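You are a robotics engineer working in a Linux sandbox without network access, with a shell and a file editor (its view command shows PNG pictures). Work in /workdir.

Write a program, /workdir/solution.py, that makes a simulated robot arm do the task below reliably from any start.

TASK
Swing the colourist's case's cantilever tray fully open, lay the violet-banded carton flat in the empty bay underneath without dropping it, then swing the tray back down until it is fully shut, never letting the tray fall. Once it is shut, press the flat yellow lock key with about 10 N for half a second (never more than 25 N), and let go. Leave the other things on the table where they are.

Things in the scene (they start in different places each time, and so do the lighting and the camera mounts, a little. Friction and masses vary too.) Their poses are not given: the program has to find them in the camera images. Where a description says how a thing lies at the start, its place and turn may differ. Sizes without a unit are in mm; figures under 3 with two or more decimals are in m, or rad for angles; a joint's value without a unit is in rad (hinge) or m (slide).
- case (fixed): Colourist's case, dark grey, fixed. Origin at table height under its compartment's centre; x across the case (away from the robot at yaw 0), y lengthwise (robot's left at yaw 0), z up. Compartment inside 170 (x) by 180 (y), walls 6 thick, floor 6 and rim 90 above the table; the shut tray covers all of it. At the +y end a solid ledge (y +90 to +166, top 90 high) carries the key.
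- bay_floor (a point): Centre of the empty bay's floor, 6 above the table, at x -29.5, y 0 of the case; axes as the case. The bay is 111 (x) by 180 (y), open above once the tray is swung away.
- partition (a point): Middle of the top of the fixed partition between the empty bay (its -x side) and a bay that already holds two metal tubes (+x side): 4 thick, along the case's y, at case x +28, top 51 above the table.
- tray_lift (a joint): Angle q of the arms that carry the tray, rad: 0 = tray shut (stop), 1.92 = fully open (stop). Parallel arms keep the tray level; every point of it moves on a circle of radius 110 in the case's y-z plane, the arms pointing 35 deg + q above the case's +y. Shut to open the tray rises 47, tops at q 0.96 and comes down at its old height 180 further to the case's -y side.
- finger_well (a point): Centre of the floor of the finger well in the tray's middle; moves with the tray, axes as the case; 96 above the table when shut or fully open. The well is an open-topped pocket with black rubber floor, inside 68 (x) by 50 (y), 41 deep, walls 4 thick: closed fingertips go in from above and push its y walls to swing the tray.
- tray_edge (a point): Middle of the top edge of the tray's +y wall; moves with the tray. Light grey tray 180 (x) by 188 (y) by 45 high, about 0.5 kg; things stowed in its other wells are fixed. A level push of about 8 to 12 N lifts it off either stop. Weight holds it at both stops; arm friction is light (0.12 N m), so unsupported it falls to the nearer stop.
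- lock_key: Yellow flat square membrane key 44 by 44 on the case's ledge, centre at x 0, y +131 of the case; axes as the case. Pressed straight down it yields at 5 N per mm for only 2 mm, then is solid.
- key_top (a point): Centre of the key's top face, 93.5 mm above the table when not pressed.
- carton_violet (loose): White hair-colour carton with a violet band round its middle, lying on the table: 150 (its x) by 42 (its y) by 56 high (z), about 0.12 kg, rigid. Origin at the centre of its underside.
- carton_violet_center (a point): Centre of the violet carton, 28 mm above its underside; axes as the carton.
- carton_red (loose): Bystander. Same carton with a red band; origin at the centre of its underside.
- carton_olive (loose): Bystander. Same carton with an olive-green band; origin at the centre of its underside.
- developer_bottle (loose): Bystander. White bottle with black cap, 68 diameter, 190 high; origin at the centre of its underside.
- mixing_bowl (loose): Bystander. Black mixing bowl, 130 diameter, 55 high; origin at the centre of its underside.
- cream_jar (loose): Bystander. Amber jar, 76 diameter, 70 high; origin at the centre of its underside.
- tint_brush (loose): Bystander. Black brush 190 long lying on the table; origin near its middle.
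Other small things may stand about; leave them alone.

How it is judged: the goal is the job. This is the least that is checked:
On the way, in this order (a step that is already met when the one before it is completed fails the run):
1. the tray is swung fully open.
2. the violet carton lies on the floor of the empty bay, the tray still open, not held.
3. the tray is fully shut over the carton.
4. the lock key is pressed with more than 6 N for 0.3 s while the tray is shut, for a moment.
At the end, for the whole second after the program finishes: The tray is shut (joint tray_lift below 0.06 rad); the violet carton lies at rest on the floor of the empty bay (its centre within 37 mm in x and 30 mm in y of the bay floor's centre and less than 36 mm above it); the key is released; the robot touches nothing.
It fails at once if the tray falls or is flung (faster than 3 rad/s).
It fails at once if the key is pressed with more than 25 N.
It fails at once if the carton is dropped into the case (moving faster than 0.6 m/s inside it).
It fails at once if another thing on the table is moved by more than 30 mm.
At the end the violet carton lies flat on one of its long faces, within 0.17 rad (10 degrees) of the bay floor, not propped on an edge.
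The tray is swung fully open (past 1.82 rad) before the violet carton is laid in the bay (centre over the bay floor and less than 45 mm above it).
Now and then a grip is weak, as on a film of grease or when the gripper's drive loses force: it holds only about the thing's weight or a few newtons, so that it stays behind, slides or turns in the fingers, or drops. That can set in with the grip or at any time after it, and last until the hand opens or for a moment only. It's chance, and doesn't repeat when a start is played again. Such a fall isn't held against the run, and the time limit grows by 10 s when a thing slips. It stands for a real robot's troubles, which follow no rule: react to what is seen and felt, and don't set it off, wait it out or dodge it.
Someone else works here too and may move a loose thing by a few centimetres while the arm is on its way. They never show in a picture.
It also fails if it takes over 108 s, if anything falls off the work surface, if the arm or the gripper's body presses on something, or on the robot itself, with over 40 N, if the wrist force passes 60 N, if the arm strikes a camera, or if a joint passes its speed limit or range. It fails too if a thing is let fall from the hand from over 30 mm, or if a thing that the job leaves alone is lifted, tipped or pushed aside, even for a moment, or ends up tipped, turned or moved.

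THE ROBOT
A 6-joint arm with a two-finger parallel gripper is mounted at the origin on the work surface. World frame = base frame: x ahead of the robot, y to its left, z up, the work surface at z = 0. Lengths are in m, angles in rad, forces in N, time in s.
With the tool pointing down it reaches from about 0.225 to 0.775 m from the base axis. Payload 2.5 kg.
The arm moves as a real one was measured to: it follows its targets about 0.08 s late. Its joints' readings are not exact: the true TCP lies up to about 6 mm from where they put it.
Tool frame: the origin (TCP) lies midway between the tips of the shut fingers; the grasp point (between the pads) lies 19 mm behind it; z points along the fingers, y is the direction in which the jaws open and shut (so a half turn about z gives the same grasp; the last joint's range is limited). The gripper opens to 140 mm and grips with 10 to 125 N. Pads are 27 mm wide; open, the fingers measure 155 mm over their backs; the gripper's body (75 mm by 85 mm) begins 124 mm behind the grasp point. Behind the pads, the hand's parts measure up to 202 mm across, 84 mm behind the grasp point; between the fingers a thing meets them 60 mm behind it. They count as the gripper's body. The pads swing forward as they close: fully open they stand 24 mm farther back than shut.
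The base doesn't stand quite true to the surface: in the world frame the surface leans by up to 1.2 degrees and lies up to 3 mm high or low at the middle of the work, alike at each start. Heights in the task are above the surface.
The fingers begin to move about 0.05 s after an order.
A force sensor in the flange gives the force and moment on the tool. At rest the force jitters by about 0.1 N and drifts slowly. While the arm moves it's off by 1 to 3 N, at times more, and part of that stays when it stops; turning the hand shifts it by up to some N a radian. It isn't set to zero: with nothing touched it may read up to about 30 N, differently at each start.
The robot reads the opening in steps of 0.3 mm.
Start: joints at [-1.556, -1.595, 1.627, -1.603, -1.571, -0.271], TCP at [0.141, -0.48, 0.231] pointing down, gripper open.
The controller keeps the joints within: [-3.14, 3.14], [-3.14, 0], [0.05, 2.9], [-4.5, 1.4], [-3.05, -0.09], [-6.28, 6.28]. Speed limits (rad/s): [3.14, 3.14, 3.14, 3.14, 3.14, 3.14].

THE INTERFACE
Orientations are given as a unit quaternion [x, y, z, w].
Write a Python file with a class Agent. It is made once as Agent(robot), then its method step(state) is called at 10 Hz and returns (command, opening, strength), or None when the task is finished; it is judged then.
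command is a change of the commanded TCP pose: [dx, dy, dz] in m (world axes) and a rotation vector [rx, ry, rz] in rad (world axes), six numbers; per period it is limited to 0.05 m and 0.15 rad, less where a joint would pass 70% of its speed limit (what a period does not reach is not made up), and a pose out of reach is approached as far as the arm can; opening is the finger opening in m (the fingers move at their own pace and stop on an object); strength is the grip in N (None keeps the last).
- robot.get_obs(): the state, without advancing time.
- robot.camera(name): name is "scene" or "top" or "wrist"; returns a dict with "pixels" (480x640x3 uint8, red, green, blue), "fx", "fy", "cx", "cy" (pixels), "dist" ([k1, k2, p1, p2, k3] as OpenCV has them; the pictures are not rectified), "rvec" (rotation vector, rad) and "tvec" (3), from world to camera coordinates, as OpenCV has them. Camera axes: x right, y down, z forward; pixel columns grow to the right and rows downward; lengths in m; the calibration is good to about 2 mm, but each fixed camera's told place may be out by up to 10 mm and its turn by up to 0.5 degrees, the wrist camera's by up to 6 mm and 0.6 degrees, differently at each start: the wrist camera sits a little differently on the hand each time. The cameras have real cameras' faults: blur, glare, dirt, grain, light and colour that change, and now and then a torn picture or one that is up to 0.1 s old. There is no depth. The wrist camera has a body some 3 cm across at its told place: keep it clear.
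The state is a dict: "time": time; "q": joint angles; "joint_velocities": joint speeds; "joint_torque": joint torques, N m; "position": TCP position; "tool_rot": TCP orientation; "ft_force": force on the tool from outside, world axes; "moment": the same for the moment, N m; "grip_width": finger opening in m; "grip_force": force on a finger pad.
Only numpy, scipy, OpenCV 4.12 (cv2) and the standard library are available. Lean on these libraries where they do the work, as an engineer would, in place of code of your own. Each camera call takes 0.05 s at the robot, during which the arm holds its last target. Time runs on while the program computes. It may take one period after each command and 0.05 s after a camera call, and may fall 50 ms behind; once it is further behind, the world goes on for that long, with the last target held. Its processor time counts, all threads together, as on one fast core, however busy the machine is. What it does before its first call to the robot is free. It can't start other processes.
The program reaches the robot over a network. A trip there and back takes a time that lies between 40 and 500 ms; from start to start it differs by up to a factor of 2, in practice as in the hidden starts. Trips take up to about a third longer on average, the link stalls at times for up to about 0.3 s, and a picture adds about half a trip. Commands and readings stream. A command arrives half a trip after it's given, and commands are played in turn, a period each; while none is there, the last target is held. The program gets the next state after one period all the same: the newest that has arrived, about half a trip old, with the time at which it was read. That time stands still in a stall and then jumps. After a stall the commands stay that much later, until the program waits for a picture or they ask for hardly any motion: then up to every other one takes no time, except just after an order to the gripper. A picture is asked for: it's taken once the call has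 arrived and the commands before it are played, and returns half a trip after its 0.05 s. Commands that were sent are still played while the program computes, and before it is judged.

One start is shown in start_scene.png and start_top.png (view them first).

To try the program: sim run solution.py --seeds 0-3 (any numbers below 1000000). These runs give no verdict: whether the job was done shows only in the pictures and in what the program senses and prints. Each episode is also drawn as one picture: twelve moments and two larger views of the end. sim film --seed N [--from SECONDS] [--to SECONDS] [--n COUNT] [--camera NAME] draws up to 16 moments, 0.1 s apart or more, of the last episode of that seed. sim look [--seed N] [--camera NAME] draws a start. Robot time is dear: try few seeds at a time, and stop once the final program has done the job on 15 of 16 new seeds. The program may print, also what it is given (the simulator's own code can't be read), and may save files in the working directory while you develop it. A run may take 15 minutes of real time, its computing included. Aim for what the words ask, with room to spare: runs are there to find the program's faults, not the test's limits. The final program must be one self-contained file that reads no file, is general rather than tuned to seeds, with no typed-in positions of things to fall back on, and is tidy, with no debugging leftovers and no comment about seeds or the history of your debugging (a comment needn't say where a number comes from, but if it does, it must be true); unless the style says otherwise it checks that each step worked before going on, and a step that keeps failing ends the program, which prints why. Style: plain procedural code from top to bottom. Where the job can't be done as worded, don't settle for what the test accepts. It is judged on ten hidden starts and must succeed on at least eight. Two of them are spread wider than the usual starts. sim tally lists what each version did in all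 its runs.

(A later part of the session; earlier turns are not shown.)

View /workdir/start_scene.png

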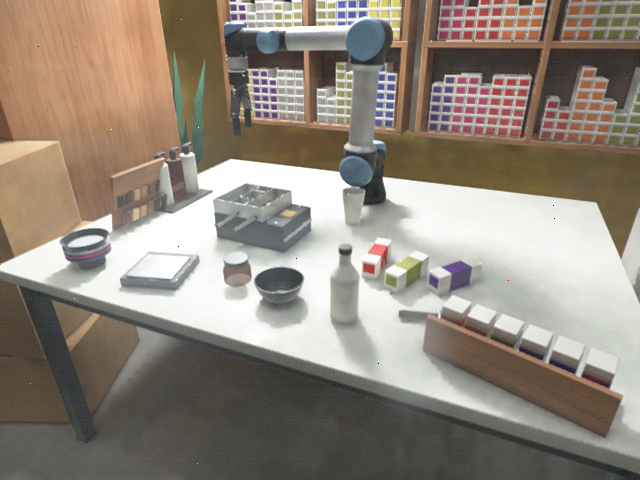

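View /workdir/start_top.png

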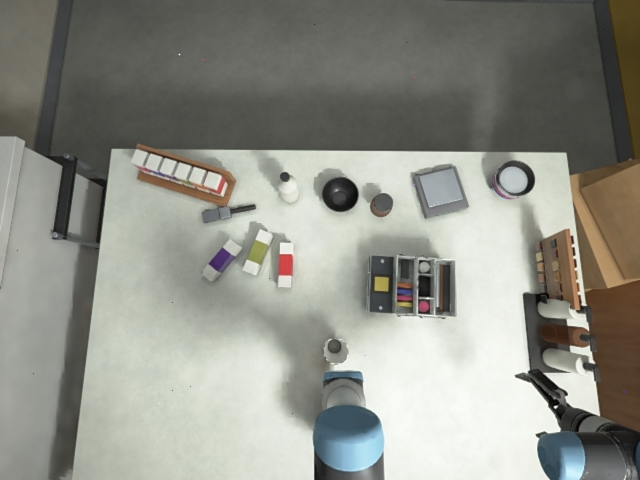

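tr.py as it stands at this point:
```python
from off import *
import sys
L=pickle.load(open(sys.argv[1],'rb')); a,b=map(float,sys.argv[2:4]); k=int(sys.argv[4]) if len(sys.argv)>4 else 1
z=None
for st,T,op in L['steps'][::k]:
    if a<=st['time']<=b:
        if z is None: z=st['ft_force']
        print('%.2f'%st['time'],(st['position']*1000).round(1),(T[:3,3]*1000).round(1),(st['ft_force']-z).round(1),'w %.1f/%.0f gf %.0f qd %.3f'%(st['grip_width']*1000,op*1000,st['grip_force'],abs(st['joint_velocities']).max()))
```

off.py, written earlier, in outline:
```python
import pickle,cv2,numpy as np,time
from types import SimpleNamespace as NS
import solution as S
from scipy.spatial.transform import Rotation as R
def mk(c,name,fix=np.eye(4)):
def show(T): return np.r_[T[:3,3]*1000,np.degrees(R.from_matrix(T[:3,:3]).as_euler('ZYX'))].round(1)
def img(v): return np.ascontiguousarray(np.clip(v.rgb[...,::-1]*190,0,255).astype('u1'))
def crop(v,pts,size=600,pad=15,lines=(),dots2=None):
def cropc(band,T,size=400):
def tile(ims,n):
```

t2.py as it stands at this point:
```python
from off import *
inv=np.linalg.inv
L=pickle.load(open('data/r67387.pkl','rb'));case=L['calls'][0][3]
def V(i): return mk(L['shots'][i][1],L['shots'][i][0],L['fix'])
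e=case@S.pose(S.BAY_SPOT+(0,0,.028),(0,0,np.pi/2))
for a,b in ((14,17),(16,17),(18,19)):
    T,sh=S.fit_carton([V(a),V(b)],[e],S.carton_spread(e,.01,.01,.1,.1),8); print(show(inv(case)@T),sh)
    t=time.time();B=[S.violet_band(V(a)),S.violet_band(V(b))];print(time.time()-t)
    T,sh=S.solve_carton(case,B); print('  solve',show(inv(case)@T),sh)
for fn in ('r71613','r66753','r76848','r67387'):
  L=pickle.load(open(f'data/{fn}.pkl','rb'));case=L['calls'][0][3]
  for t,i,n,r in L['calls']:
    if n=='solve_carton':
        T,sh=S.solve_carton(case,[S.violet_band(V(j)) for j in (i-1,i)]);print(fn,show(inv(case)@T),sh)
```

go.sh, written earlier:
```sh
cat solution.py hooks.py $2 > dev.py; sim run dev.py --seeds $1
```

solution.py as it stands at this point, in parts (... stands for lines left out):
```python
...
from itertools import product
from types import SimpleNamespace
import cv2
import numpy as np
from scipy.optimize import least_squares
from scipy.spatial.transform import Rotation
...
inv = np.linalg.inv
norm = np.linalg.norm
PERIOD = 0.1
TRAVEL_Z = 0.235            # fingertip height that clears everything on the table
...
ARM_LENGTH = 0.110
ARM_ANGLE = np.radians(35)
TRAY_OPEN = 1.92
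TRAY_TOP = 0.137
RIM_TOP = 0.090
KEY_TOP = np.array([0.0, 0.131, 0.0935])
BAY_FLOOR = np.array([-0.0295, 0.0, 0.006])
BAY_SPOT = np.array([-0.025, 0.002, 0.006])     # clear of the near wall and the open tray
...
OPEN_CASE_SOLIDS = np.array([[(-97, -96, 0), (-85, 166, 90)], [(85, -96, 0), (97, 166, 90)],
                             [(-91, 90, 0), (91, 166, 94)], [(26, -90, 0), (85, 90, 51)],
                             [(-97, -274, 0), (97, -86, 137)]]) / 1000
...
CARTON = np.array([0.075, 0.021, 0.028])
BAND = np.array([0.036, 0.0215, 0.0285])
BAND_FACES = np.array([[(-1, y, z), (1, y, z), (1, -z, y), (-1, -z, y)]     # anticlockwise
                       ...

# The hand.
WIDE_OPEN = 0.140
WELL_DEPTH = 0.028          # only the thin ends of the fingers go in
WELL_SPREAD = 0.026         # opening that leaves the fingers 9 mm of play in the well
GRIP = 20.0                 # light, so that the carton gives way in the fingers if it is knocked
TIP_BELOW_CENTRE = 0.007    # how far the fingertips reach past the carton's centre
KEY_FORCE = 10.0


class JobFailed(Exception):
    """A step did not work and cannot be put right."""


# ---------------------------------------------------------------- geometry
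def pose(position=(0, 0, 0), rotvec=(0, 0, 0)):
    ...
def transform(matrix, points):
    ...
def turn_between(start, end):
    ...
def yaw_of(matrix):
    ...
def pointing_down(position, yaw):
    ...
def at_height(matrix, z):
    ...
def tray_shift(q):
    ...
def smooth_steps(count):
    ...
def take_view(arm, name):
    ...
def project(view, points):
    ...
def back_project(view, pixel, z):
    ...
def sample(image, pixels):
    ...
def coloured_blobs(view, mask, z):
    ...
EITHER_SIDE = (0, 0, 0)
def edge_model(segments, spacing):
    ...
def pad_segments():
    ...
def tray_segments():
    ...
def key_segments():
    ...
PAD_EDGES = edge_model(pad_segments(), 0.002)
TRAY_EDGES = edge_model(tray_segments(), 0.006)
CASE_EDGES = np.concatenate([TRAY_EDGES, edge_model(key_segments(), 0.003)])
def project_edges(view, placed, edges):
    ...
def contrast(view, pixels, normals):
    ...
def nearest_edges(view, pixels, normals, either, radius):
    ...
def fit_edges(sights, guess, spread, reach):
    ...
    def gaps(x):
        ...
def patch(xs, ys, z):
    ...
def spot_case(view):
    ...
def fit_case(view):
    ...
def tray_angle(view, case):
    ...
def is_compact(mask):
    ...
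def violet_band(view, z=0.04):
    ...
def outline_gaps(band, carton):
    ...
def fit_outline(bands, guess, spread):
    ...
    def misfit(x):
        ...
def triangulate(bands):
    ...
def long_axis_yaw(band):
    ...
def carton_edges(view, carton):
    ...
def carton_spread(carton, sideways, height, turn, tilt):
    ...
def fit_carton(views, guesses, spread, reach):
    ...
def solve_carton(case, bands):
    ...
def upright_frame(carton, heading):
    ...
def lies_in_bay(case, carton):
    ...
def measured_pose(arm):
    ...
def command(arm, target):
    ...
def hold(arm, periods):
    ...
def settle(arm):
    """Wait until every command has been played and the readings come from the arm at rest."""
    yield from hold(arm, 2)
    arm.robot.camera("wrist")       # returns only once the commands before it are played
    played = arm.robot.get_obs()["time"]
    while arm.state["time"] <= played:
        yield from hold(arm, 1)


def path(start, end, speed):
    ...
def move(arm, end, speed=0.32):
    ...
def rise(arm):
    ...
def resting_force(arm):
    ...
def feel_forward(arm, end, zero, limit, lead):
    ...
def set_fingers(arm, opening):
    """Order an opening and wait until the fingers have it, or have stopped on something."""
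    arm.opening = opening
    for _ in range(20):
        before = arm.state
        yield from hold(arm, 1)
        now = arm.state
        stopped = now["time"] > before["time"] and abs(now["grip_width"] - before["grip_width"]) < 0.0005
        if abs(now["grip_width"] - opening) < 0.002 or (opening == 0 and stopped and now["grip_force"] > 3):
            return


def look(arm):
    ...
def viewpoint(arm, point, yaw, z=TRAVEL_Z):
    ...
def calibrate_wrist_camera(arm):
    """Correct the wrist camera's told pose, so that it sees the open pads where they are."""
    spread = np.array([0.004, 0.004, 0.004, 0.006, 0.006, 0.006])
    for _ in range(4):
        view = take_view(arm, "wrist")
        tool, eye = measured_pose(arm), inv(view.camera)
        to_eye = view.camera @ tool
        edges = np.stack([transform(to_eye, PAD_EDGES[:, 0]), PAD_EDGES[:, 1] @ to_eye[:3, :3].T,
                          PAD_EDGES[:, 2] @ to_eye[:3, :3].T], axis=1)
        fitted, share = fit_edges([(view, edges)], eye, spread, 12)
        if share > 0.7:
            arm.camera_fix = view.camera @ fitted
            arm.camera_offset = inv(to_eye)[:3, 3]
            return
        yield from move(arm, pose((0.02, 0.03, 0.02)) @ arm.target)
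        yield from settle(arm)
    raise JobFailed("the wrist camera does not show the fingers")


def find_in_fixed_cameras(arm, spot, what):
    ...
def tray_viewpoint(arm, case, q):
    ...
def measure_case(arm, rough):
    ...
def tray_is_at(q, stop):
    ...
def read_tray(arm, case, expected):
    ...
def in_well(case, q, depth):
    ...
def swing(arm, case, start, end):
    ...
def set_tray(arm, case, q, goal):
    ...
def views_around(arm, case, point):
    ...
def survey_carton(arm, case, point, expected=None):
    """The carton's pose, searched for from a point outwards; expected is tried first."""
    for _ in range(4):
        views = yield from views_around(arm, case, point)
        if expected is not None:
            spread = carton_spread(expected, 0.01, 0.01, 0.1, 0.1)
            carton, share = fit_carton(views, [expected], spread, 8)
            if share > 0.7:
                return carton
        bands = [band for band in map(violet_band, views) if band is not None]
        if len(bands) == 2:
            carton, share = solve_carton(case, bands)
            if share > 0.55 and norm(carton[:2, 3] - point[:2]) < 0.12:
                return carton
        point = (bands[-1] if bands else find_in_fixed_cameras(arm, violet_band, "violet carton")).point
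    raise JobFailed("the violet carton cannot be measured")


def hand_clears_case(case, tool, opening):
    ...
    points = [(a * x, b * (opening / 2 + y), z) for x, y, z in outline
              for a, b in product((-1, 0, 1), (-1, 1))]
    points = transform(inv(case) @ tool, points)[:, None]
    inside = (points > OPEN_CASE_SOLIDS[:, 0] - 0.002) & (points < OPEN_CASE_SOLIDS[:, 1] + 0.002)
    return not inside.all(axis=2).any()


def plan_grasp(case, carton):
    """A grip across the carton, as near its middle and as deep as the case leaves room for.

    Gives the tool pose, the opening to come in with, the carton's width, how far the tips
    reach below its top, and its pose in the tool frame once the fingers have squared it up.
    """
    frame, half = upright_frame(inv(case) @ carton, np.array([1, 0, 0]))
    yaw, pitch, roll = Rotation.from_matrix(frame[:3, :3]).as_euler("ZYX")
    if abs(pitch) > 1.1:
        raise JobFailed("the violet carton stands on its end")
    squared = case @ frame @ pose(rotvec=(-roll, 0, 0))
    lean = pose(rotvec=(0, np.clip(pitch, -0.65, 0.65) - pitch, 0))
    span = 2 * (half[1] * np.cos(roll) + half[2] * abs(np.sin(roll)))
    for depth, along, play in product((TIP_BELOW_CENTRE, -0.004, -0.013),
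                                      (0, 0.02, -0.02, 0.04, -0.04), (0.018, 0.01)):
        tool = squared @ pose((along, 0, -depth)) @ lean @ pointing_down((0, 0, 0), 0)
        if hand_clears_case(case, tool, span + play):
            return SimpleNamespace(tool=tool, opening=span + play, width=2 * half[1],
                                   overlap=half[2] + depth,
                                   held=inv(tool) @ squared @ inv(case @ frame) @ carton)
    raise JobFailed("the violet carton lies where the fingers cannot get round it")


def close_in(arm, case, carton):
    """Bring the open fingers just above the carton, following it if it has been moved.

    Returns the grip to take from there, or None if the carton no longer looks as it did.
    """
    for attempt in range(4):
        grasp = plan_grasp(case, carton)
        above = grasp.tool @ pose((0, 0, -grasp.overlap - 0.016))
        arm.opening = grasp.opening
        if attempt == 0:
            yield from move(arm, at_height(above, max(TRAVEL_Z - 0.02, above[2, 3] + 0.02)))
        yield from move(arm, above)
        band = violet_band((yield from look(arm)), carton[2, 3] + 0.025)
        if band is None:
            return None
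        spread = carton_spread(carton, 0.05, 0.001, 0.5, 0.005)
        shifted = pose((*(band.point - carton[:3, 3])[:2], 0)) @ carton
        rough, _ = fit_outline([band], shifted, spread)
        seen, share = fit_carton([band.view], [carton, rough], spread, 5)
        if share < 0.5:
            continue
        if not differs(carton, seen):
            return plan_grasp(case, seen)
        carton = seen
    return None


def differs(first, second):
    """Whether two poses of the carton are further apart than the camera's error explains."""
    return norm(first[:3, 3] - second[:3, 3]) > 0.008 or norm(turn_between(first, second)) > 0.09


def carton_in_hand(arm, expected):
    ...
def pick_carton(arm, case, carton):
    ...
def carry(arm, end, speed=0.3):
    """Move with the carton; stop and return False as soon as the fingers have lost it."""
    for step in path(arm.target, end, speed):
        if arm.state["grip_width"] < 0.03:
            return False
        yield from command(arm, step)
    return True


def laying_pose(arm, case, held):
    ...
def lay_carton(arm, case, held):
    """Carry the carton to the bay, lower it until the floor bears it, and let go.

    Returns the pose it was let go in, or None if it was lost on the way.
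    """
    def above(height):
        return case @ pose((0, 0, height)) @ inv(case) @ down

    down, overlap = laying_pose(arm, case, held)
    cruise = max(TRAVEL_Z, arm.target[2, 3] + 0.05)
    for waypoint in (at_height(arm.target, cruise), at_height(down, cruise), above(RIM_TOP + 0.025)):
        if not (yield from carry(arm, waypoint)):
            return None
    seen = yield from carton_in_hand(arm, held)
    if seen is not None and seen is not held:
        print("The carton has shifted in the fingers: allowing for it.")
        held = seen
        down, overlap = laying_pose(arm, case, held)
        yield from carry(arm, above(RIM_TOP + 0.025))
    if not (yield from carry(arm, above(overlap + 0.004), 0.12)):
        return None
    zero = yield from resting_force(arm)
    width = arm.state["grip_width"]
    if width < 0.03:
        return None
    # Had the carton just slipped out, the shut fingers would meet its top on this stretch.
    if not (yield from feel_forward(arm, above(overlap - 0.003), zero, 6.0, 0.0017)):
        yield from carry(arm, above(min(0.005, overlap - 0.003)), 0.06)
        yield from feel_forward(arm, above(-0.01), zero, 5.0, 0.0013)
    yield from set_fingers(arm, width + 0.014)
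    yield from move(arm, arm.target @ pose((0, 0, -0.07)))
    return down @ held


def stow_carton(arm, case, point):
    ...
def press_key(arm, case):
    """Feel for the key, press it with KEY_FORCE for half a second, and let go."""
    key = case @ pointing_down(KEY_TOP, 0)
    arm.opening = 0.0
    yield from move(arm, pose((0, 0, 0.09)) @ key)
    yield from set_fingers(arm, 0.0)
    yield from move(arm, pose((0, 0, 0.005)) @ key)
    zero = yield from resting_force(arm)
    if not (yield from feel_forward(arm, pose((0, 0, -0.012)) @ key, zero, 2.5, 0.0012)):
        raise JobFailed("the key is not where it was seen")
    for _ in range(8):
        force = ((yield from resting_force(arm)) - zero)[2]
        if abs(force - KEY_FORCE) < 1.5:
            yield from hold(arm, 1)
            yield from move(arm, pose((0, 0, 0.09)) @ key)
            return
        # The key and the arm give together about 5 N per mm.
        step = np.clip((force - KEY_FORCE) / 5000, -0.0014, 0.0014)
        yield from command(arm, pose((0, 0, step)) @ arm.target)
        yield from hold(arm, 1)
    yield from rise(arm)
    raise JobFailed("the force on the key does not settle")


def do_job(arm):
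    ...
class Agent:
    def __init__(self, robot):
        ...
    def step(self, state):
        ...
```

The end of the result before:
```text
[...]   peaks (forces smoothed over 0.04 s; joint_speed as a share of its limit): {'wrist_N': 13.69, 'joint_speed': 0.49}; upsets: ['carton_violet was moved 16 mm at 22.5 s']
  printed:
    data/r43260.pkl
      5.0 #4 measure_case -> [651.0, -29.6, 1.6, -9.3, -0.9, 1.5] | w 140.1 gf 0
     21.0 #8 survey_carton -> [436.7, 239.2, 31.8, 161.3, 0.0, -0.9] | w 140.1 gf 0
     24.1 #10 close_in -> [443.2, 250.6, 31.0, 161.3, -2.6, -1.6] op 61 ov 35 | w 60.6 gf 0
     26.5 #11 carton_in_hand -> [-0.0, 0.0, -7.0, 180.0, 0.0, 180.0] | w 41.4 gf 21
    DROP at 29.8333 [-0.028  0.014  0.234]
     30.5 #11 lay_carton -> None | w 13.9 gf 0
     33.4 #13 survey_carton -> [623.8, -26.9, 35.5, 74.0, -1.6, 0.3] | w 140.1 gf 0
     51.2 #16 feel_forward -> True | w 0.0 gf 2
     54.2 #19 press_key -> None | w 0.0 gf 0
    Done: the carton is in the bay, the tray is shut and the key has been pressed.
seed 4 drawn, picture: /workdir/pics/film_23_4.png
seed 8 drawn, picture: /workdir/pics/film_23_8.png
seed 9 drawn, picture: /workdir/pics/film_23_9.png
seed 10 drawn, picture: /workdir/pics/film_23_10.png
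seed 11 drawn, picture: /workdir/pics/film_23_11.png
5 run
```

```bash
cd /workdir; python3 tr.py data/r76252.pkl 66.3 74 1 | awk 'NR%2' | cut -c1-110; cat > t2.py <<'E'
from off import *
ims=[];inv=np.linalg.inv
for fn,idx in (('r23569',(11,12,13,14)),('r26962',(11,12,13,14)),('r76252',(12,13,14,15))):
  L=pickle.load(open(f'data/{fn}.pkl','rb'));case=L['calls'][0][3];B=[]
  for i in idx:
    v=mk(L['shots'][i][1],L['shots'][i][0],L['fix']); im=img(v); b=S.violet_band(v);B.append(b)
    if b is not None:
        for p in b.outline: im[int(p[1]),int(p[0])]=(0,255,255)
    ims.append(im[:380,100:540])
  for k in (0,2):
    T,sh=S.solve_carton(case,B[k:k+2]);print(fn,show(inv(case)@T),sh)
    for j in (0,1):
      for p in S.project(B[k+j].view,S.transform(T,S.carton_edges(B[k+j].view,T)[:,0])): cv2.circle(ims[k+j-4],(int(p[0]-99.5),int(p[1]+.5)),0,(0,0,255))
tile(ims,4)
E
python3 t2.py
```

View /workdir/m.png

```text
66.39 [ 447.3 -122.9   92. ] [ 447.3 -122.9   90.8] [0. 0. 0.] w -0.0/0 gf 0 qd 0.010
66.59 [ 447.3 -122.9   91.4] [ 447.3 -122.9   91.3] [-0.8  0.3  3.1] w -0.0/0 gf 2 qd 0.011
66.79 [ 447.3 -122.9   91.4] [ 447.3 -122.9   91.3] [-0.7 -0.1  2.5] w -0.0/0 gf 2 qd 0.006
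67.25 [ 447.3 -122.9   91.5] [ 447.3 -122.9   90. ] [-0.8 -0.3  2.1] w -0.0/0 gf 2 qd 0.001
67.45 [ 447.3 -122.9   90.5] [ 447.3 -122.9   90. ] [-1.8  1.   6.2] w -0.0/0 gf 4 qd 0.019
67.91 [ 447.3 -122.9   90.4] [ 447.3 -122.9   89.6] [-2.7  1.2  7.1] w -0.0/0 gf 4 qd 0.001
68.11 [ 447.4 -122.9   90.3] [ 447.3 -122.9   89.6] [-2.7  1.1  7.2] w -0.0/0 gf 4 qd 0.004
68.31 [ 447.4 -122.9   90.2] [ 447.3 -122.9   89.6] [-4.4  2.  11.2] w -0.0/0 gf 6 qd 0.001
68.77 [ 447.4 -123.    90.2] [ 447.3 -122.9   90.1] [-4.1  1.9 11. ] w -0.0/0 gf 6 qd 0.001
68.97 [ 447.3 -122.9   90.4] [ 447.3 -122.9   90.1] [-2.2  1.4  6.9] w -0.0/0 gf 4 qd 0.006
69.42 [ 447.3 -122.9   90.5] [ 447.3 -122.9   89.6] [-2.5  1.5  6.2] w -0.0/0 gf 4 qd 0.001
69.62 [ 447.3 -122.9   90.4] [ 447.3 -122.9   89.6] [-2.5  1.5  6.8] w -0.0/0 gf 4 qd 0.006
69.83 [ 447.4 -123.    90.2] [ 447.3 -122.9   89.6] [-5.   2.7 11.8] w -0.0/0 gf 7 qd 0.001
70.28 [ 447.4 -122.9   90.2] [ 447.3 -122.9   90.2] [-4.6  2.8 11.8] w -0.0/0 gf 7 qd 0.001
70.48 [ 447.3 -122.9   90.4] [ 447.3 -122.9   90.2] [-3.1  1.6  6.4] w -0.0/0 gf 4 qd 0.008
70.94 [ 447.3 -122.9   90.5] [ 447.3 -122.9   89.7] [-2.3  1.4  6.3] w -0.0/0 gf 4 qd 0.001
71.14 [ 447.3 -122.9   90.5] [ 447.3 -122.9   89.7] [-3.   1.3  6.8] w -0.0/0 gf 4 qd 0.005
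71.34 [ 447.4 -122.9   90.2] [ 447.3 -122.9   89.7] [-4.4  2.1 10.4] w -0.0/0 gf 6 qd 0.001
71.80 [ 447.4 -122.9   90.2] [ 447.3 -122.9   90. ] [-4.3  1.9 10.4] w -0.0/0 gf 6 qd 0.001
72.00 [ 447.4 -122.9   90.4] [ 447.3 -122.9   90. ] [-3.2  1.5  7.2] w -0.0/0 gf 4 qd 0.005
72.47 [ 447.3 -122.9   90.4] [ 447.3 -122.9   89.6] [-3.2  1.1  6.9] w -0.0/0 gf 4 qd 0.001
72.67 [ 447.3 -122.9   90.4] [ 447.3 -122.9   94. ] [-3.2  1.4  7.1] w -0.0/0 gf 4 qd 0.004
72.87 [ 447.3 -122.9   90.4] [ 447.3 -122.9  126. ] [-2.5  0.8  6.7] w 0.0/0 gf 4 qd 0.044
73.07 [ 447.1 -122.8  104.8] [ 447.3 -122.9  174.9] [-1.1 -0.6 -4.1] w 0.0/0 gf 0 qd 0.423
73.27 [ 447.4 -122.9  145.6] [ 447.3 -122.9  218. ] [-0.4 -0.4 -1.6] w 0.0/0 gf 0 qd 0.651
73.47 [ 447.5 -123.1  194.4] [ 447.3 -122.9  235. ] [ 1.4  0.6 -1.4] w 0.0/0 gf 0 qd 0.569
r23569 [-32.5 -34.5 114.7 -85.   -0.6  -2.7] 0.33507853403141363
r23569 [-33.  -34.1 120.8 -84.3   1.   -0.6] 0.36387434554973824
r26962 [-186.2  200.6   75.8   91.4    0.3   90.2] 0.6713483146067416
r26962 [-183.8  205.7   77.4   90.6   -0.4   91.5] 0.7983425414364641
r76252 [ 39.3 137.4 118.4 105.9  -0.5   6.7] 0.7827225130890052
r76252 [ 41.3 136.6 119.8 106.    0.9   7.5] 0.8284313725490197
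```

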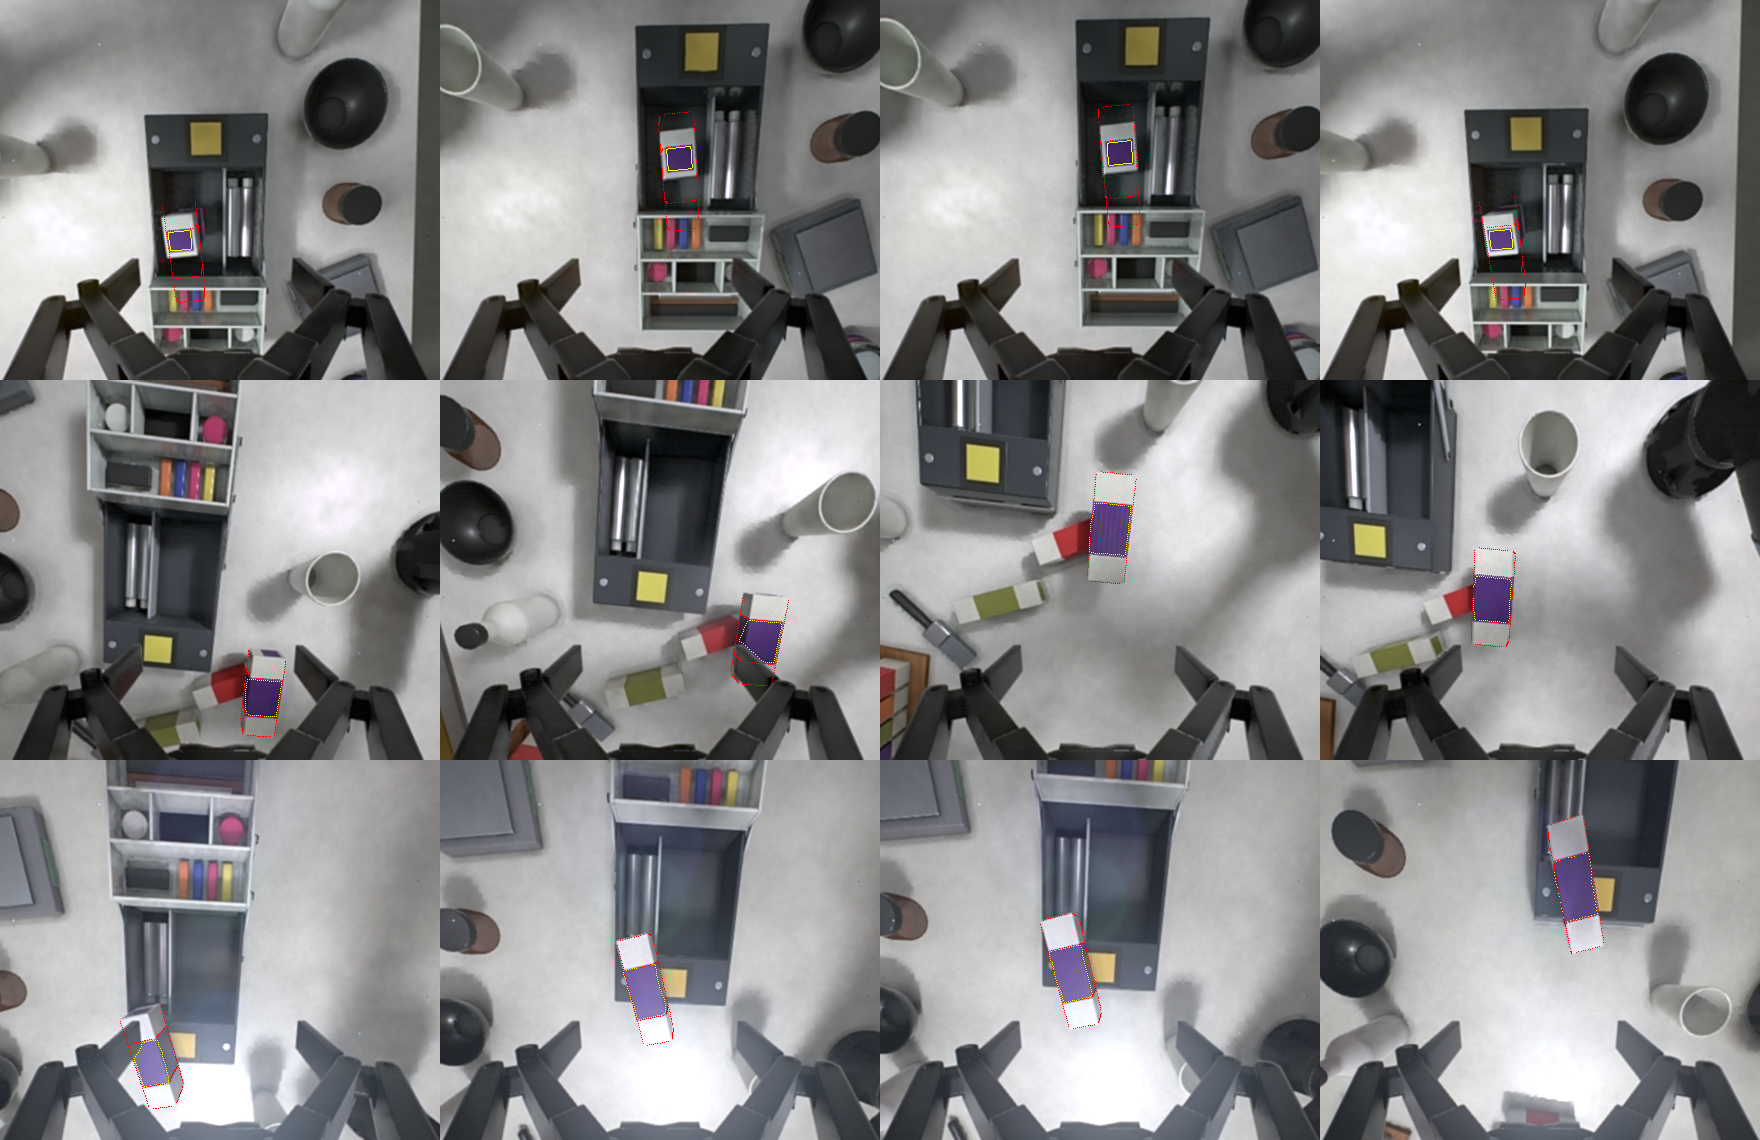

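```bash
cd /workdir; cat > t2.py <<'E'
from off import *
import glob
inv=np.linalg.inv
def run(g):
    try:
        while True: next(g)
    except StopIteration as e: return e.value
for fn in sorted(glob.glob('data/r*.pkl')):
  L=pickle.load(open(fn,'rb'))
  if L['calls'][:1] and L['calls'][0][2]!='measure_case': continue
  for t,i,n,r in L['calls']:
    if n=='survey_carton': sv=r
    if n=='close_in': G=r; print(fn,'close-survey dz %.1f'%((G.tool@G.held-sv)[2,3]*1e3))
    if n=='carton_in_hand':
        v=mk(L['shots'][i][1],'wrist',L['fix']);tool=L['shots'][i][3];jaw=np.abs(G.held[1,:3])>.7
        H,sh=S.fit_carton([v],[tool@G.held],np.r_[np.where(jaw, 0.0007, 0.01), np.where(jaw, 0.15, 0.01)],6)
        H=inv(tool)@H
        arm=NS(robot=NS(camera=lambda n:L['shots'][i][1],get_obs=lambda:dict(grip_width=.04)),camera_fix=L['fix'],target=tool,opening=0)
        errs=[]
        for sl,tu in ((.012,0),(.02,0),(0,.2),(.01,-.3),(.015,.4)):
            p=S.pose((0,0,-.019)); e=inv(S.pose((0,0,sl))@p@S.pose(rotvec=(0,tu,0))@inv(p))@G.held
            o=run(S.carton_in_hand(arm,e))
            errs.append('None' if o is None else '%2.0f/%2.0f'%(np.linalg.norm((o-H)[:3,3])*1e3,np.degrees(np.linalg.norm(S.turn_between(o,H)))))
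        print('   ',((H-G.held)[:3,3]*1e3).round(1),np.degrees(S.turn_between(G.held,H)).round(1),'%.2f'%sh,errs)
E
python3 t2.py
```

```text
data/r23569.pkl close-survey dz 0.0
    [-0.6 -0.  -0.7] [ 0.1 -1.1 -0.1] 0.85 [' 0/ 0', ' 1/ 0', ' 1/ 3', ' 2/ 1', ' 1/ 0']
data/r26962.pkl close-survey dz -0.4
    [-2.  -0.   3.5] [-0.  -1.7 -0.3] 0.87 [' 0/ 0', ' 0/ 0', ' 0/ 0', ' 0/ 0', ' 0/ 0']
data/r26962.pkl close-survey dz -2.1
    [-0.1  0.   0.4] [ 0.1 -0.6  0.1] 0.85 [' 0/ 0', ' 0/ 0', ' 1/ 0', ' 1/ 0', ' 1/ 0']
    [ 1.4  0.2 -2.7] [-0.   0.5 -0.1] 0.87 [' 0/ 0', ' 0/ 0', ' 0/ 0', ' 0/ 0', ' 0/ 0']
data/r43260.pkl close-survey dz -0.8
    [ 2.5  0.5 -3.2] [0.1 3.4 0.1] 0.71 [' 1/ 1', ' 0/ 0', ' 2/ 1', ' 1/ 1', ' 1/ 1']
data/r66753.pkl close-survey dz -2.3
    [ 0.1  0.1 -0.2] [ 0.2 -0.4  0.3] 0.82 [' 2/ 4', ' 0/ 0', ' 0/ 0', ' 0/ 0', ' 1/ 0']
    [ 1.2  0.6 -2. ] [ 0.2  0.3 -0.2] 0.86 [' 0/ 0', ' 0/ 0', ' 0/ 0', ' 0/ 0', ' 0/ 0']
data/r67387.pkl close-survey dz -4.1
    [ 0.7  0.2 -2.8] [ 0.1 -0.6  0.1] 0.79 [' 0/ 0', ' 1/ 0', ' 1/ 0', ' 0/ 0', ' 1/ 0']
    [ 1.8  0.1 -5. ] [-0.2  0.2 -0. ] 0.96 [' 7/ 0', ' 1/ 0', ' 1/ 0', ' 0/ 0', ' 1/ 0']
data/r71613.pkl close-survey dz -0.3
    [-0.2  0.  -0.8] [ 0.1 -0.1 -0.1] 0.79 [' 0/ 0', ' 4/ 2', ' 4/ 2', ' 4/ 2', ' 4/ 2']
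    [ 1.8  0.  -4. ] [ 0.1  2.1 -0. ] 0.89 [' 1/ 0', ' 0/ 0', ' 0/ 0', ' 0/ 0', ' 1/ 0']
data/r76252.pkl close-survey dz 0.4
    [-0.5  0.  -0.1] [0.1 0.1 0.3] 0.85 [' 1/ 1', ' 1/ 1', ' 0/ 0', ' 1/ 1', ' 2/ 1']
data/r76252.pkl close-survey dz 2.5
    [-0.9  0.5  1.3] [-2.1 -0.5  0.4] 0.87 [' 0/ 0', ' 0/ 0', ' 0/ 1', ' 0/ 0', ' 0/ 1']
    [-0.9  0.4  1.1] [-2.  -0.7  0.4] 0.94 [' 0/ 0', ' 0/ 0', ' 0/ 1', ' 0/ 0', ' 0/ 1']
data/r76848.pkl close-survey dz 1.6
    [ 0.2  0.1 -0.5] [ 0.1 -0.2 -0.2] 0.87 [' 0/ 0', ' 0/ 0', ' 0/ 0', ' 0/ 0', ' 0/ 0']
    [ 0.8 -0.2 -2. ] [ 0.   0.3 -0. ] 0.91 [' 0/ 0', ' 0/ 0', ' 0/ 0', ' 1/ 0', ' 0/ 0']
data/r84648.pkl close-survey dz -3.0
    [ 0.5  0.3 -2.8] [ 0.2  0.  -0.3] 0.75 [' 1/ 1', ' 1/ 0', ' 1/ 0', ' 1/ 0', ' 1/ 0']
data/r84648.pkl close-survey dz -4.0
    [ 0.5  0.3 -1.9] [-0.   0.3 -0.2] 0.81 [' 0/ 0', ' 2/ 0', ' 0/ 0', ' 0/ 0', ' 2/ 0']
    [ 2.   0.5 -5.2] [-0.   0.6 -0.1] 0.79 [' 7/ 1', ' 0/ 0', ' 0/ 0', ' 0/ 0', ' 0/ 0']
```

```bash
cd /workdir; python3 - <<'E'
s=open('solution.py').read()
def rep(a,b):
    global s
    assert s.count(a)==1,(a,s.count(a)); s=s.replace(a,b)
def block(a,b,new):
    global s
    i=s.index(a); j=s.index(b,i); s=s[:i]+new+s[j:]
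rep("KEY_FORCE = 10.0\n",'''# Grips to try, best first: (offset along the carton, play between the carton and both pads).
GRIPS = ((0, 0.018), (0, 0.009), (0.035, 0.012), (-0.035, 0.012), (0.018, 0.009), (-0.018, 0.009))

KEY_FORCE = 10.0
# Force on the key against the travel of the arm's target: the key yields, then only the arm does.
KEY_CURVE = ((0.0, 8.0, 30.0), (0.0, 0.0018, 0.0038))
''')
rep("def plan_grasp(case, carton):","def plan_grasp(case, carton, grips):")
rep('''    for depth, along, play in product((TIP_BELOW_CENTRE, -0.004, -0.013),
                                      (0, 0.02, -0.02, 0.04, -0.04), (0.018, 0.01)):''','''    for depth, (along, play) in product((TIP_BELOW_CENTRE, -0.004, -0.013), grips):''')
rep("def close_in(arm, case, carton):","def close_in(arm, case, carton, grips):")
rep("grasp = plan_grasp(case, carton)","grasp = plan_grasp(case, carton, grips)")
rep("return plan_grasp(case, seen)","return plan_grasp(case, seen, grips)")
rep("    for attempt in range(4):\n        grasp","    for _ in range(4):\n        grasp")
rep('''        if attempt == 0:
            yield from move(arm, at_height(above, max(TRAVEL_Z - 0.02, above[2, 3] + 0.02)))
''','''        if arm.target[2, 3] > above[2, 3] + 0.03:
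            yield from move(arm, at_height(above, max(TRAVEL_Z - 0.02, above[2, 3] + 0.02)))
''')
rep("carton_spread(carton, 0.05, 0.001, 0.5, 0.005)","carton_spread(carton, 0.05, 0.0002, 0.5, 0.002)")
block("def differs","def carry",'''def differs(first, second, distance=0.008, angle=0.09):
    """Whether two poses of the carton differ; by default, by more than the camera's error."""
    return norm(first[:3, 3] - second[:3, 3]) > distance or norm(turn_between(first, second)) > angle


def carton_in_hand(arm, expected):
    """The held carton's pose in the tool frame: expected, unless it is seen to have shifted."""
    jaw = np.abs(expected[1, :3]) > 0.7
    spread = np.r_[np.where(jaw, 0.0007, 0.01), np.where(jaw, 0.15, 0.01)]
    pads = pose((0, 0, -0.019))
    slipped = [arm.target @ pose((0, 0, slide)) @ pads @ pose(rotvec=(0, turn, 0)) @ inv(pads) @ expected
               for slide, turn in product((0, 0.012, 0.024), (0, -0.2, 0.2, -0.45, 0.45))]
    shifted = None
    for _ in range(3):
        view = yield from look(arm)
        if not is_holding(arm.robot.get_obs()):
            break
        seen, share = fit_carton([view], slipped[:1], spread, 6)
        if share < 0.7 or differs(seen, slipped[0]):
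            other, other_share = fit_carton([view], slipped[1:], spread, 6)
            if other_share > share + 0.08:
                seen, share = other, other_share
        if share < 0.55:
            continue
        if not differs(seen, slipped[0]):
            break
        if shifted is not None:     # one picture might be torn, so a shift has to show twice
            return inv(arm.target) @ seen
        shifted = seen
    return expected


def is_holding(state):
    return state["grip_width"] > 0.03


def reach_round(arm, case, carton):
    """Put the open fingers round the carton; returns the grip, or None if that failed."""
    for tried in range(4):
        grasp = yield from close_in(arm, case, carton, GRIPS[tried:])
        if grasp is None:
            return None
        zero, above = arm.robot.get_obs()["ft_force"], arm.target
        # The tips feel their way past the level of its top, which is that of its neighbours too.
        yield from move(arm, grasp.tool @ pose((0, 0, -grasp.overlap - 0.004)))
        past_top = grasp.tool @ pose((0, 0, -grasp.overlap + 0.004))
        if not (yield from feel_forward(arm, past_top, zero, 7.0, 0.0017)):
            yield from move(arm, grasp.tool, 0.09)
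            return grasp
        print("A finger met something: trying another grip.")
        yield from move(arm, above)
        carton = grasp.tool @ grasp.held
    return None


def pick_carton(arm, case, carton):
    """Grip and lift the carton. Returns its pose in the tool frame, or None if that failed."""
    grasp = yield from reach_round(arm, case, carton)
    if grasp is None:
        return None
    yield from set_fingers(arm, 0.0)
    if abs(arm.state["grip_width"] - grasp.width) < 0.005:
        yield from move(arm, pose((0, 0, 0.02)) @ grasp.tool)
        held = yield from carton_in_hand(arm, grasp.held)
        state = arm.robot.get_obs()
        if is_holding(state):
            if state["grip_force"] > GRIP / 2 and not differs(held, grasp.held, 0.011, 0.14):
                return held
            print("The grip is not holding the carton: putting it down.")
            lifted = (arm.target @ held - grasp.tool @ grasp.held)[2, 3]
            yield from move(arm, pose((0, 0, -np.clip(lifted - 0.005, 0, 0.015))) @ arm.target)
    yield from set_fingers(arm, grasp.opening)
    yield from move(arm, arm.target @ pose((0, 0, -0.06)))
    return None


''')
rep('''        if arm.state["grip_width"] < 0.03:
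            return False''','''        if not is_holding(arm.state):
            return False''')
rep("    if seen is not None and seen is not held:","    if seen is not held:")
rep('''    width = arm.state["grip_width"]
    if width < 0.03:
        return None
''','''    if not is_holding(arm.state):
        return None
    width = arm.state["grip_width"]
''')
block("        if abs(force - KEY_FORCE)","        yield from hold(arm, 1)\n    yield from rise",'''        if abs(force - KEY_FORCE) < 1.8:
            yield from hold(arm, 1)     # with the wait for that reading, half a second or more
            yield from move(arm, pose((0, 0, 0.09)) @ key)
            return
        step = np.interp(force, *KEY_CURVE) - np.interp(KEY_FORCE, *KEY_CURVE)
        yield from command(arm, pose((0, 0, max(step, -0.0016))) @ arm.target)
''')
open('solution.py','w').write(s)
E
cat > x_drop.py <<'E'

_B=Agent
class Agent(_B):
    """26962: grip stays behind; 84648: first descent is off sideways so a finger meets the carton's top; 71613: lost low over the bay"""
    k=None; off=0
    def step(s,st):
        r=super().step(st)
        if r is None: return r
        names=[c[2] for c in LOG['calls']]; who=s.fn[6:-4]
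        if who=='26962' and s.k is None and 'close_in' in names:
            if st['grip_force']>10: s.off=1
            if s.off and r[1]>0: s.k=0
            elif s.off: return r[0],0.044,r[2]
        if who=='84648' and 'close_in' in names:
            d=s.arm.target[:3,1]*0.014
            if s.off==0: s.off=1; return r[0]+np.r_[d,0,0,0],r[1],r[2]
            if s.off==1 and r[0][2]>0.001: s.off=2; s.w=4
            if s.off==2:
                s.w-=1
                if s.w==0: s.off=3; return r[0]-np.r_[d,0,0,0],r[1],r[2]
        if who=='71613':
            if s.k is None and names.count('carton_in_hand')==2 and s.arm.target[2,3]<0.075: s.k=2; print('DROP',st['time'])
            if s.k: s.k-=1; return r[0],0.05,r[2]
        return r
E
bash go.sh 10,11,5 x_drop.py 2>&1 | grep -v -e lies_in -e tray_angle
```

```text
seed 10: ran (64.73 s, 0.41 s of it while the program computed)
  peaks (forces smoothed over 0.04 s; joint_speed as a share of its limit): {'wrist_N': 23.58, 'joint_speed': 0.5}
  printed:
    data/r84648.pkl
      3.9 #4 measure_case -> [558.5, -120.5, -0.5, -7.3, -0.8, 1.4] | w 140.1 gf 0
      7.2 #5 feel_forward -> False | w 0.0 gf 0
     19.6 #8 survey_carton -> [441.4, 239.2, 32.4, 165.7, 1.2, -1.7] | w 140.1 gf 0
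     21.7 #9 close_in -> [439.1, 236.7, 29.5, 165.0, 1.1, -1.5] op 60 ov 35 | w 60.0 gf 0
     23.5 #9 feel_forward -> True | w 60.0 gf 10
    A finger met something: trying another grip.
     24.4 #10 close_in -> [439.1, 236.5, 29.5, 165.5, 1.1, -1.5] op 51 ov 35 | w 50.9 gf 0
     26.7 #10 feel_forward -> False | w 50.9 gf 0
     28.4 #11 carton_in_hand -> [0.0, 0.0, -7.0, 180.0, 0.0, 180.0] | w 41.4 gf 20
     28.4 #11 pick_carton -> [0.0, 0.0, -7.0, 180.0, 0.0, 180.0] | w 41.4 gf 20
     33.0 #12 carton_in_hand -> [0.0, 0.0, -7.0, 180.0, 0.0, 180.0] | w 41.4 gf 20
     36.2 #13 feel_forward -> False | w 41.4 gf 20
     39.1 #13 feel_forward -> True | w 41.4 gf 21
     40.0 #13 lay_carton -> [533.4, -116.1, 33.2, 82.7, -1.4, -0.8] | w 55.3 gf 0
     43.1 #15 survey_carton -> [536.1, -116.4, 34.1, 82.7, -0.8, -0.1] | w 140.1 gf 0
     47.7 #16 feel_forward -> False | w 0.0 gf 0
     60.1 #18 feel_forward -> True | w 0.0 gf 2
     62.8 #21 press_key -> None | w 0.0 gf 0
    Done: the carton is in the bay, the tray is shut and the key has been pressed.
seed 11: ran (77.64 s, 1.47 s of it while the program computed)
  peaks (forces smoothed over 0.04 s; joint_speed as a share of its limit): {'wrist_N': 20.77, 'joint_speed': 0.52}
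  printed:
    data/r26962.pkl
      4.5 #4 measure_case -> [508.2, -11.3, 1.0, -9.7, -0.8, 1.4] | w 140.1 gf 0
      8.1 #5 feel_forward -> False | w 0.0 gf 0
     20.7 #8 survey_carton -> [385.6, 345.3, 33.2, 121.1, -0.2, -1.3] | w 140.1 gf 0
     23.8 #9 close_in -> [384.7, 343.5, 33.2, 120.5, -0.2, -1.5] op 60 ov 35 | w 60.0 gf 0
     26.4 #9 feel_forward -> False | w 60.0 gf 0
     29.0 #11 carton_in_hand -> [-1.2, 0.3, 14.5, 179.8, 2.0, 179.9] | w 43.9 gf 0
    The grip is not holding the carton: putting it down.
     30.6 #11 pick_carton -> None | w 60.0 gf 0
     33.9 #13 survey_carton -> [386.0, 345.0, 33.9, 121.5, -0.2, -1.1] | w 140.1 gf 0
    The carton is not in the bay yet: trying again.
     36.7 #14 close_in -> [384.8, 343.3, 33.9, 120.8, -0.3, -1.5] op 60 ov 35 | w 60.3 gf 0
     39.3 #14 feel_forward -> False | w 60.3 gf 0
     41.0 #15 carton_in_hand -> [-0.0, 0.0, -7.0, 180.0, 0.0, 180.0] | w 41.4 gf 20
     41.0 #15 pick_carton -> [-0.0, 0.0, -7.0, 180.0, 0.0, 180.0] | w 41.4 gf 20
     45.2 #16 carton_in_hand -> [-0.0, 0.0, -7.0, 180.0, 0.0, 180.0] | w 41.4 gf 20
     48.6 #17 feel_forward -> False | w 41.4 gf 20
     51.0 #17 feel_forward -> True | w 41.4 gf 22
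     51.9 #17 lay_carton -> [483.3, -5.9, 34.7, 80.3, -1.4, -0.8] | w 55.3 gf 0
     55.0 #19 survey_carton -> [484.8, -4.3, 34.8, 80.7, -1.7, 1.1] | w 140.1 gf 0
     59.9 #20 feel_forward -> False | w 0.0 gf 0
     72.6 #22 feel_forward -> True | w 0.0 gf 2
     75.6 #25 press_key -> None | w 0.0 gf 0
    Done: the carton is in the bay, the tray is shut and the key has been pressed.
seed 5: ran (90.42 s, 1.57 s of it while the program computed)
  peaks (forces smoothed over 0.04 s; joint_speed as a share of its limit): {'wrist_N': 12.82, 'joint_speed': 0.39}
  printed:
    data/r71613.pkl
      4.5 #4 measure_case -> [520.2, -5.4, 0.6, -4.2, -1.0, 1.4] | w 140.1 gf 0
      8.1 #5 feel_forward -> False | w 0.0 gf 0
     20.7 #8 survey_carton -> [436.1, 396.5, 33.3, 83.8, -0.7, -0.7] | w 140.1 gf 0
     24.4 #9 close_in -> [435.7, 393.0, 33.4, 84.0, -0.6, -1.0] op 60 ov 35 | w 60.3 gf 0
     26.9 #9 feel_forward -> False | w 60.3 gf 0
     29.5 #11 carton_in_hand -> [-1.0, 0.4, 14.8, 0.1, -0.2, -179.8] | w 41.7 gf 5
    The grip is not holding the carton: putting it down.
     31.3 #11 pick_carton -> None | w 60.3 gf 0
     34.4 #13 survey_carton -> [436.9, 394.6, 32.5, 83.6, -0.9, -1.1] | w 140.1 gf 0
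    The carton is not in the bay yet: trying again.
     36.8 #14 close_in -> [436.7, 393.2, 32.6, 83.7, -0.9, -1.0] op 60 ov 35 | w 60.0 gf 0
     39.3 #14 feel_forward -> False | w 60.0 gf 0
     41.9 #16 carton_in_hand -> [-1.0, 0.4, 13.3, 0.1, -0.4, -179.9] | w 41.7 gf 5
    The grip is not holding the carton: putting it down.
    DROP 41.9333
     43.6 #16 pick_carton -> None | w 60.0 gf 0
     46.7 #18 survey_carton -> [438.0, 394.5, 32.9, 83.4, -1.1, -1.4] | w 140.1 gf 0
    The carton is not in the bay yet: trying again.
     49.2 #19 close_in -> [437.8, 393.1, 33.0, 83.6, -1.1, -1.0] op 60 ov 35 | w 60.3 gf 0
     51.7 #19 feel_forward -> False | w 60.3 gf 0
     53.4 #20 carton_in_hand -> [0.0, -0.0, -7.0, 0.0, 0.0, -180.0] | w 41.4 gf 20
     53.4 #20 pick_carton -> [0.0, -0.0, -7.0, 0.0, 0.0, -180.0] | w 41.4 gf 20
     57.8 #21 carton_in_hand -> [0.0, -0.0, -7.0, 0.0, 0.0, -180.0] | w 41.4 gf 20
     61.2 #22 feel_forward -> False | w 41.4 gf 20
     63.8 #22 feel_forward -> True | w 41.4 gf 21
     64.7 #22 lay_carton -> [494.7, -2.3, 34.2, 85.9, -1.4, -1.0] | w 55.3 gf 0
     67.9 #24 survey_carton -> [494.6, -2.4, 34.8, 85.8, -1.4, -0.1] | w 140.1 gf 0
     72.8 #25 feel_forward -> False | w 0.0 gf 0
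     85.4 #27 feel_forward -> True | w 0.0 gf 2
     88.4 #30 press_key -> None | w 0.0 gf 0
    Done: the carton is in the bay, the tray is shut and the key has been pressed.
seed 5 drawn, picture: /workdir/pics/film_26_5.png
seed 10 drawn, picture: /workdir/pics/film_26_10.png
seed 11 drawn, picture: /workdir/pics/film_26_11.png
3 run
```

```bash
cd /workdir; python3 tr.py data/r71613.pkl 27.3 31 1 | cut -c1-120;echo; python3 tr.py data/r71613.pkl 39.9 41.5 1 | cut -c1-120; echo; python3 tr.py data/r71613.pkl 52.3 53.4 1; sim tally
```

```text
27.33 [435.4 392.9  51.5] [435.8 393.1  28.4] [0. 0. 0.] w 60.3/60 gf 0 qd 0.144
27.43 [435.6 393.   44.5] [435.8 393.1  26.4] [-0.1 -0.1 -1. ] w 60.3/60 gf 0 qd 0.188
27.53 [435.7 393.   36.8] [435.8 393.1  26.4] [-0.4  0.2 -0.8] w 60.3/0 gf 0 qd 0.178
27.63 [435.7 393.   30.4] [435.8 393.1  26.4] [-1.4 -0.6 -0.4] w 60.3/0 gf 0 qd 0.123
27.73 [435.7 393.   27. ] [435.8 393.1  26.4] [-0.3 -1.1 -0.9] w 60.3/0 gf 0 qd 0.048
27.83 [435.7 393.1  26.3] [435.8 393.1  26.4] [-1.  -1.5  3. ] w 41.4/0 gf 20 qd 0.019
27.93 [435.8 393.1  26.4] [435.8 393.1  29.3] [-0.9 -0.7 -0.5] w 41.4/0 gf 20 qd 0.001
28.03 [435.8 393.1  26.4] [435.8 393.1  36.4] [-0.9 -1.  -0.1] w 41.4/0 gf 20 qd 0.004
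28.13 [435.8 393.1  26.4] [435.8 393.1  43.4] [-0.6 -0.8 -1.7] w 41.7/0 gf 6 qd 0.014
28.23 [435.7 393.   28.3] [435.8 393.1  46.4] [ 0.3 -0.9 -2.2] w 42.0/0 gf 5 qd 0.091
28.33 [435.7 393.   33.9] [435.8 393.1  46.4] [-0.1 -0.6 -0.6] w 42.0/0 gf 4 qd 0.169
28.43 [435.7 393.1  40.9] [435.8 393.1  46.4] [-0.1 -1.5 -0.4] w 42.0/0 gf 3 qd 0.150
28.53 [435.8 393.2  45.3] [435.8 393.1  46.4] [-1.  -0.6 -0.4] w 41.7/0 gf 4 qd 0.065
28.63 [435.8 393.2  46.4] [435.8 393.1  46.4] [-0.9  0.3 -1.1] w 41.7/0 gf 5 qd 0.007
29.34 [435.8 393.1  46.4] [435.8 393.1  46.4] [-0.7  0.1 -0.5] w 41.7/0 gf 5 qd 0.001
29.44 [435.9 393.1  46.4] [435.8 393.1  46.4] [-0.7  0.3 -0.6] w 41.7/0 gf 5 qd 0.001
29.54 [435.9 393.2  46.4] [435.8 393.1  46.4] [-0.6  0.3 -0.7] w 41.7/0 gf 5 qd 0.001
30.26 [435.8 393.2  46.4] [435.8 393.1  46.4] [-0.7  0.2 -0.4] w 41.7/0 gf 5 qd 0.001
30.36 [435.9 393.1  46.4] [435.8 393.1  46.4] [-0.8  0.2 -0.5] w 41.7/60 gf 5 qd 0.001
30.46 [435.8 393.2  46.4] [435.8 393.1  46.4] [-0.6  0.4 -0.6] w 41.7/60 gf 5 qd 0.002
30.56 [435.8 393.2  46.4] [435.8 393.1  46.4] [-0.5  0.4 -0.6] w 41.7/60 gf 5 qd 0.001
30.66 [435.8 393.1  46.3] [435.8 393.1  50.4] [-0.7 -0.1 -0.3] w 59.5/60 gf 0 qd 0.001
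30.76 [435.8 393.1  46.3] [435.6 393.   61.4] [-0.9 -0.1 -0.5] w 60.3/60 gf 0 qd 0.001
30.86 [435.8 393.1  46.4] [435.3 392.8  76.4] [-0.8 -0.2 -0.9] w 60.3/60 gf 0 qd 0.023
30.96 [435.6 393.   49.1] [435.  392.7  91.4] [-0.4 -0.  -2.6] w 60.3/60 gf 0 qd 0.133

39.92 [436.6 393.2  36. ] [436.8 393.3  25.7] [0. 0. 0.] w 60.0/0 gf 0 qd 0.179
40.02 [436.7 393.2  29.7] [436.8 393.3  25.7] [ 0.1  0.8 -1. ] w 60.0/0 gf 0 qd 0.123
40.12 [436.7 393.2  26.3] [436.8 393.3  25.7] [ 0.5  0.4 -1.3] w 60.0/0 gf 0 qd 0.048
40.23 [436.7 393.3  25.6] [436.8 393.3  25.7] [-1.1  0.1  1.2] w 41.4/0 gf 21 qd 0.022
40.33 [436.8 393.3  25.6] [436.8 393.3  28.6] [-0.3  0.2 -0. ] w 41.4/0 gf 21 qd 0.001
40.42 [436.8 393.4  25.7] [436.8 393.3  35.7] [-0.4  0.   0.1] w 41.4/0 gf 21 qd 0.001
40.52 [436.7 393.3  25.7] [436.8 393.3  42.7] [ 0.4  0.2 -1.6] w 42.0/0 gf 5 qd 0.017
40.62 [436.7 393.2  27.6] [436.8 393.3  45.7] [ 0.5  1.2 -1.8] w 42.0/0 gf 4 qd 0.092
40.73 [436.7 393.2  33.2] [436.8 393.3  45.7] [-0.5  0.7 -2.1] w 42.0/0 gf 4 qd 0.169
40.83 [436.7 393.3  40.2] [436.8 393.3  45.7] [-0.8  0.4  0.2] w 42.0/0 gf 3 qd 0.150
40.92 [436.8 393.4  44.6] [436.8 393.3  45.7] [-1.   0.2 -0.6] w 41.7/0 gf 4 qd 0.065
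41.02 [436.8 393.4  45.6] [436.8 393.3  45.7] [-0.  -0.3 -1.5] w 41.7/0 gf 4 qd 0.006

52.30 [437.7 393.1  36.4] [437.9 393.2  26. ] [0. 0. 0.] w 60.3/0 gf 0 qd 0.179
52.40 [437.8 393.1  30. ] [437.9 393.2  26. ] [-0.5 -0.4  1.2] w 60.3/0 gf 0 qd 0.124
52.50 [437.8 393.1  26.7] [437.9 393.2  26. ] [-0.3 -1.   1. ] w 60.3/0 gf 0 qd 0.047
52.60 [437.8 393.2  25.9] [437.9 393.2  26. ] [-2.2 -1.5  6.6] w 41.4/0 gf 21 qd 0.018
52.70 [437.9 393.2  26. ] [437.9 393.2  28.9] [-1.1 -0.4  1.7] w 41.4/0 gf 20 qd 0.001
52.80 [437.8 393.2  26. ] [437.9 393.2  36. ] [-0.8 -0.4  1.7] w 41.4/0 gf 20 qd 0.001
52.90 [437.8 393.2  26. ] [437.9 393.2  43.1] [-0.7 -0.3  0. ] w 41.4/0 gf 20 qd 0.018
53.00 [437.7 393.1  27.9] [437.9 393.2  46. ] [-0.8 -0.6 -1.7] w 41.4/0 gf 20 qd 0.093
53.10 [437.7 393.1  33.4] [437.9 393.2  46. ] [ 0.1 -0.4 -0.1] w 41.4/0 gf 20 qd 0.166
53.20 [437.8 393.2  40.5] [437.9 393.2  46. ] [-0.5 -1.5  0.4] w 41.4/0 gf 20 qd 0.149
53.30 [437.9 393.2  44.9] [437.9 393.2  46. ] [-0.1 -0.5  0.5] w 41.4/0 gf 20 qd 0.063
53.40 [437.9 393.3  45.9] [437.9 393.2  50.6] [ 0.2 -0.5  0.1] w 41.4/0 gf 20 qd 0.007
version 1, probe.py: 1 runs, on seeds 1; peak wrist force 1 N, highest fall 0 mm, largest shift of a thing to be left alone 0 mm
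version 2, dev.py: 1 runs, on seeds 1; peak wrist force 14 N, highest fall 0 mm, largest shift of a thing to be left alone 0 mm
version 3, dev.py: 1 runs, on seeds 2; peak wrist force 1 N, highest fall 0 mm, largest shift of a thing to be left alone 0 mm
version 4, dev.py: 1 runs, on seeds 2; peak wrist force 9 N, highest fall 0 mm, largest shift of a thing to be left alone 0 mm
version 5, dev.py: 3 runs, on seeds 1-3; peak wrist force 42 N, highest fall 11 mm, largest shift of a thing to be left alone 0 mm
version 6, dev.py: 5 runs, on seeds 2,4-7; peak wrist force 39 N, highest fall 0 mm, largest shift of a thing to be left alone 0 mm
version 7, dev.py: 6 runs, on seeds 2,4,8-11; peak wrist force 19 N, highest fall 1 mm, largest shift of a thing to be left alone 0 mm
version 8, dev.py: 5 runs, on seeds 4,8-11; peak wrist force 31 N, highest fall 146 mm, largest shift of a thing to be left alone 10 mm
version 9, dev.py: 3 runs, on seeds 5,10-11; peak wrist force 24 N, highest fall 0 mm, largest shift of a thing to be left alone 0 mm
The program as it stands hasn't run.
```

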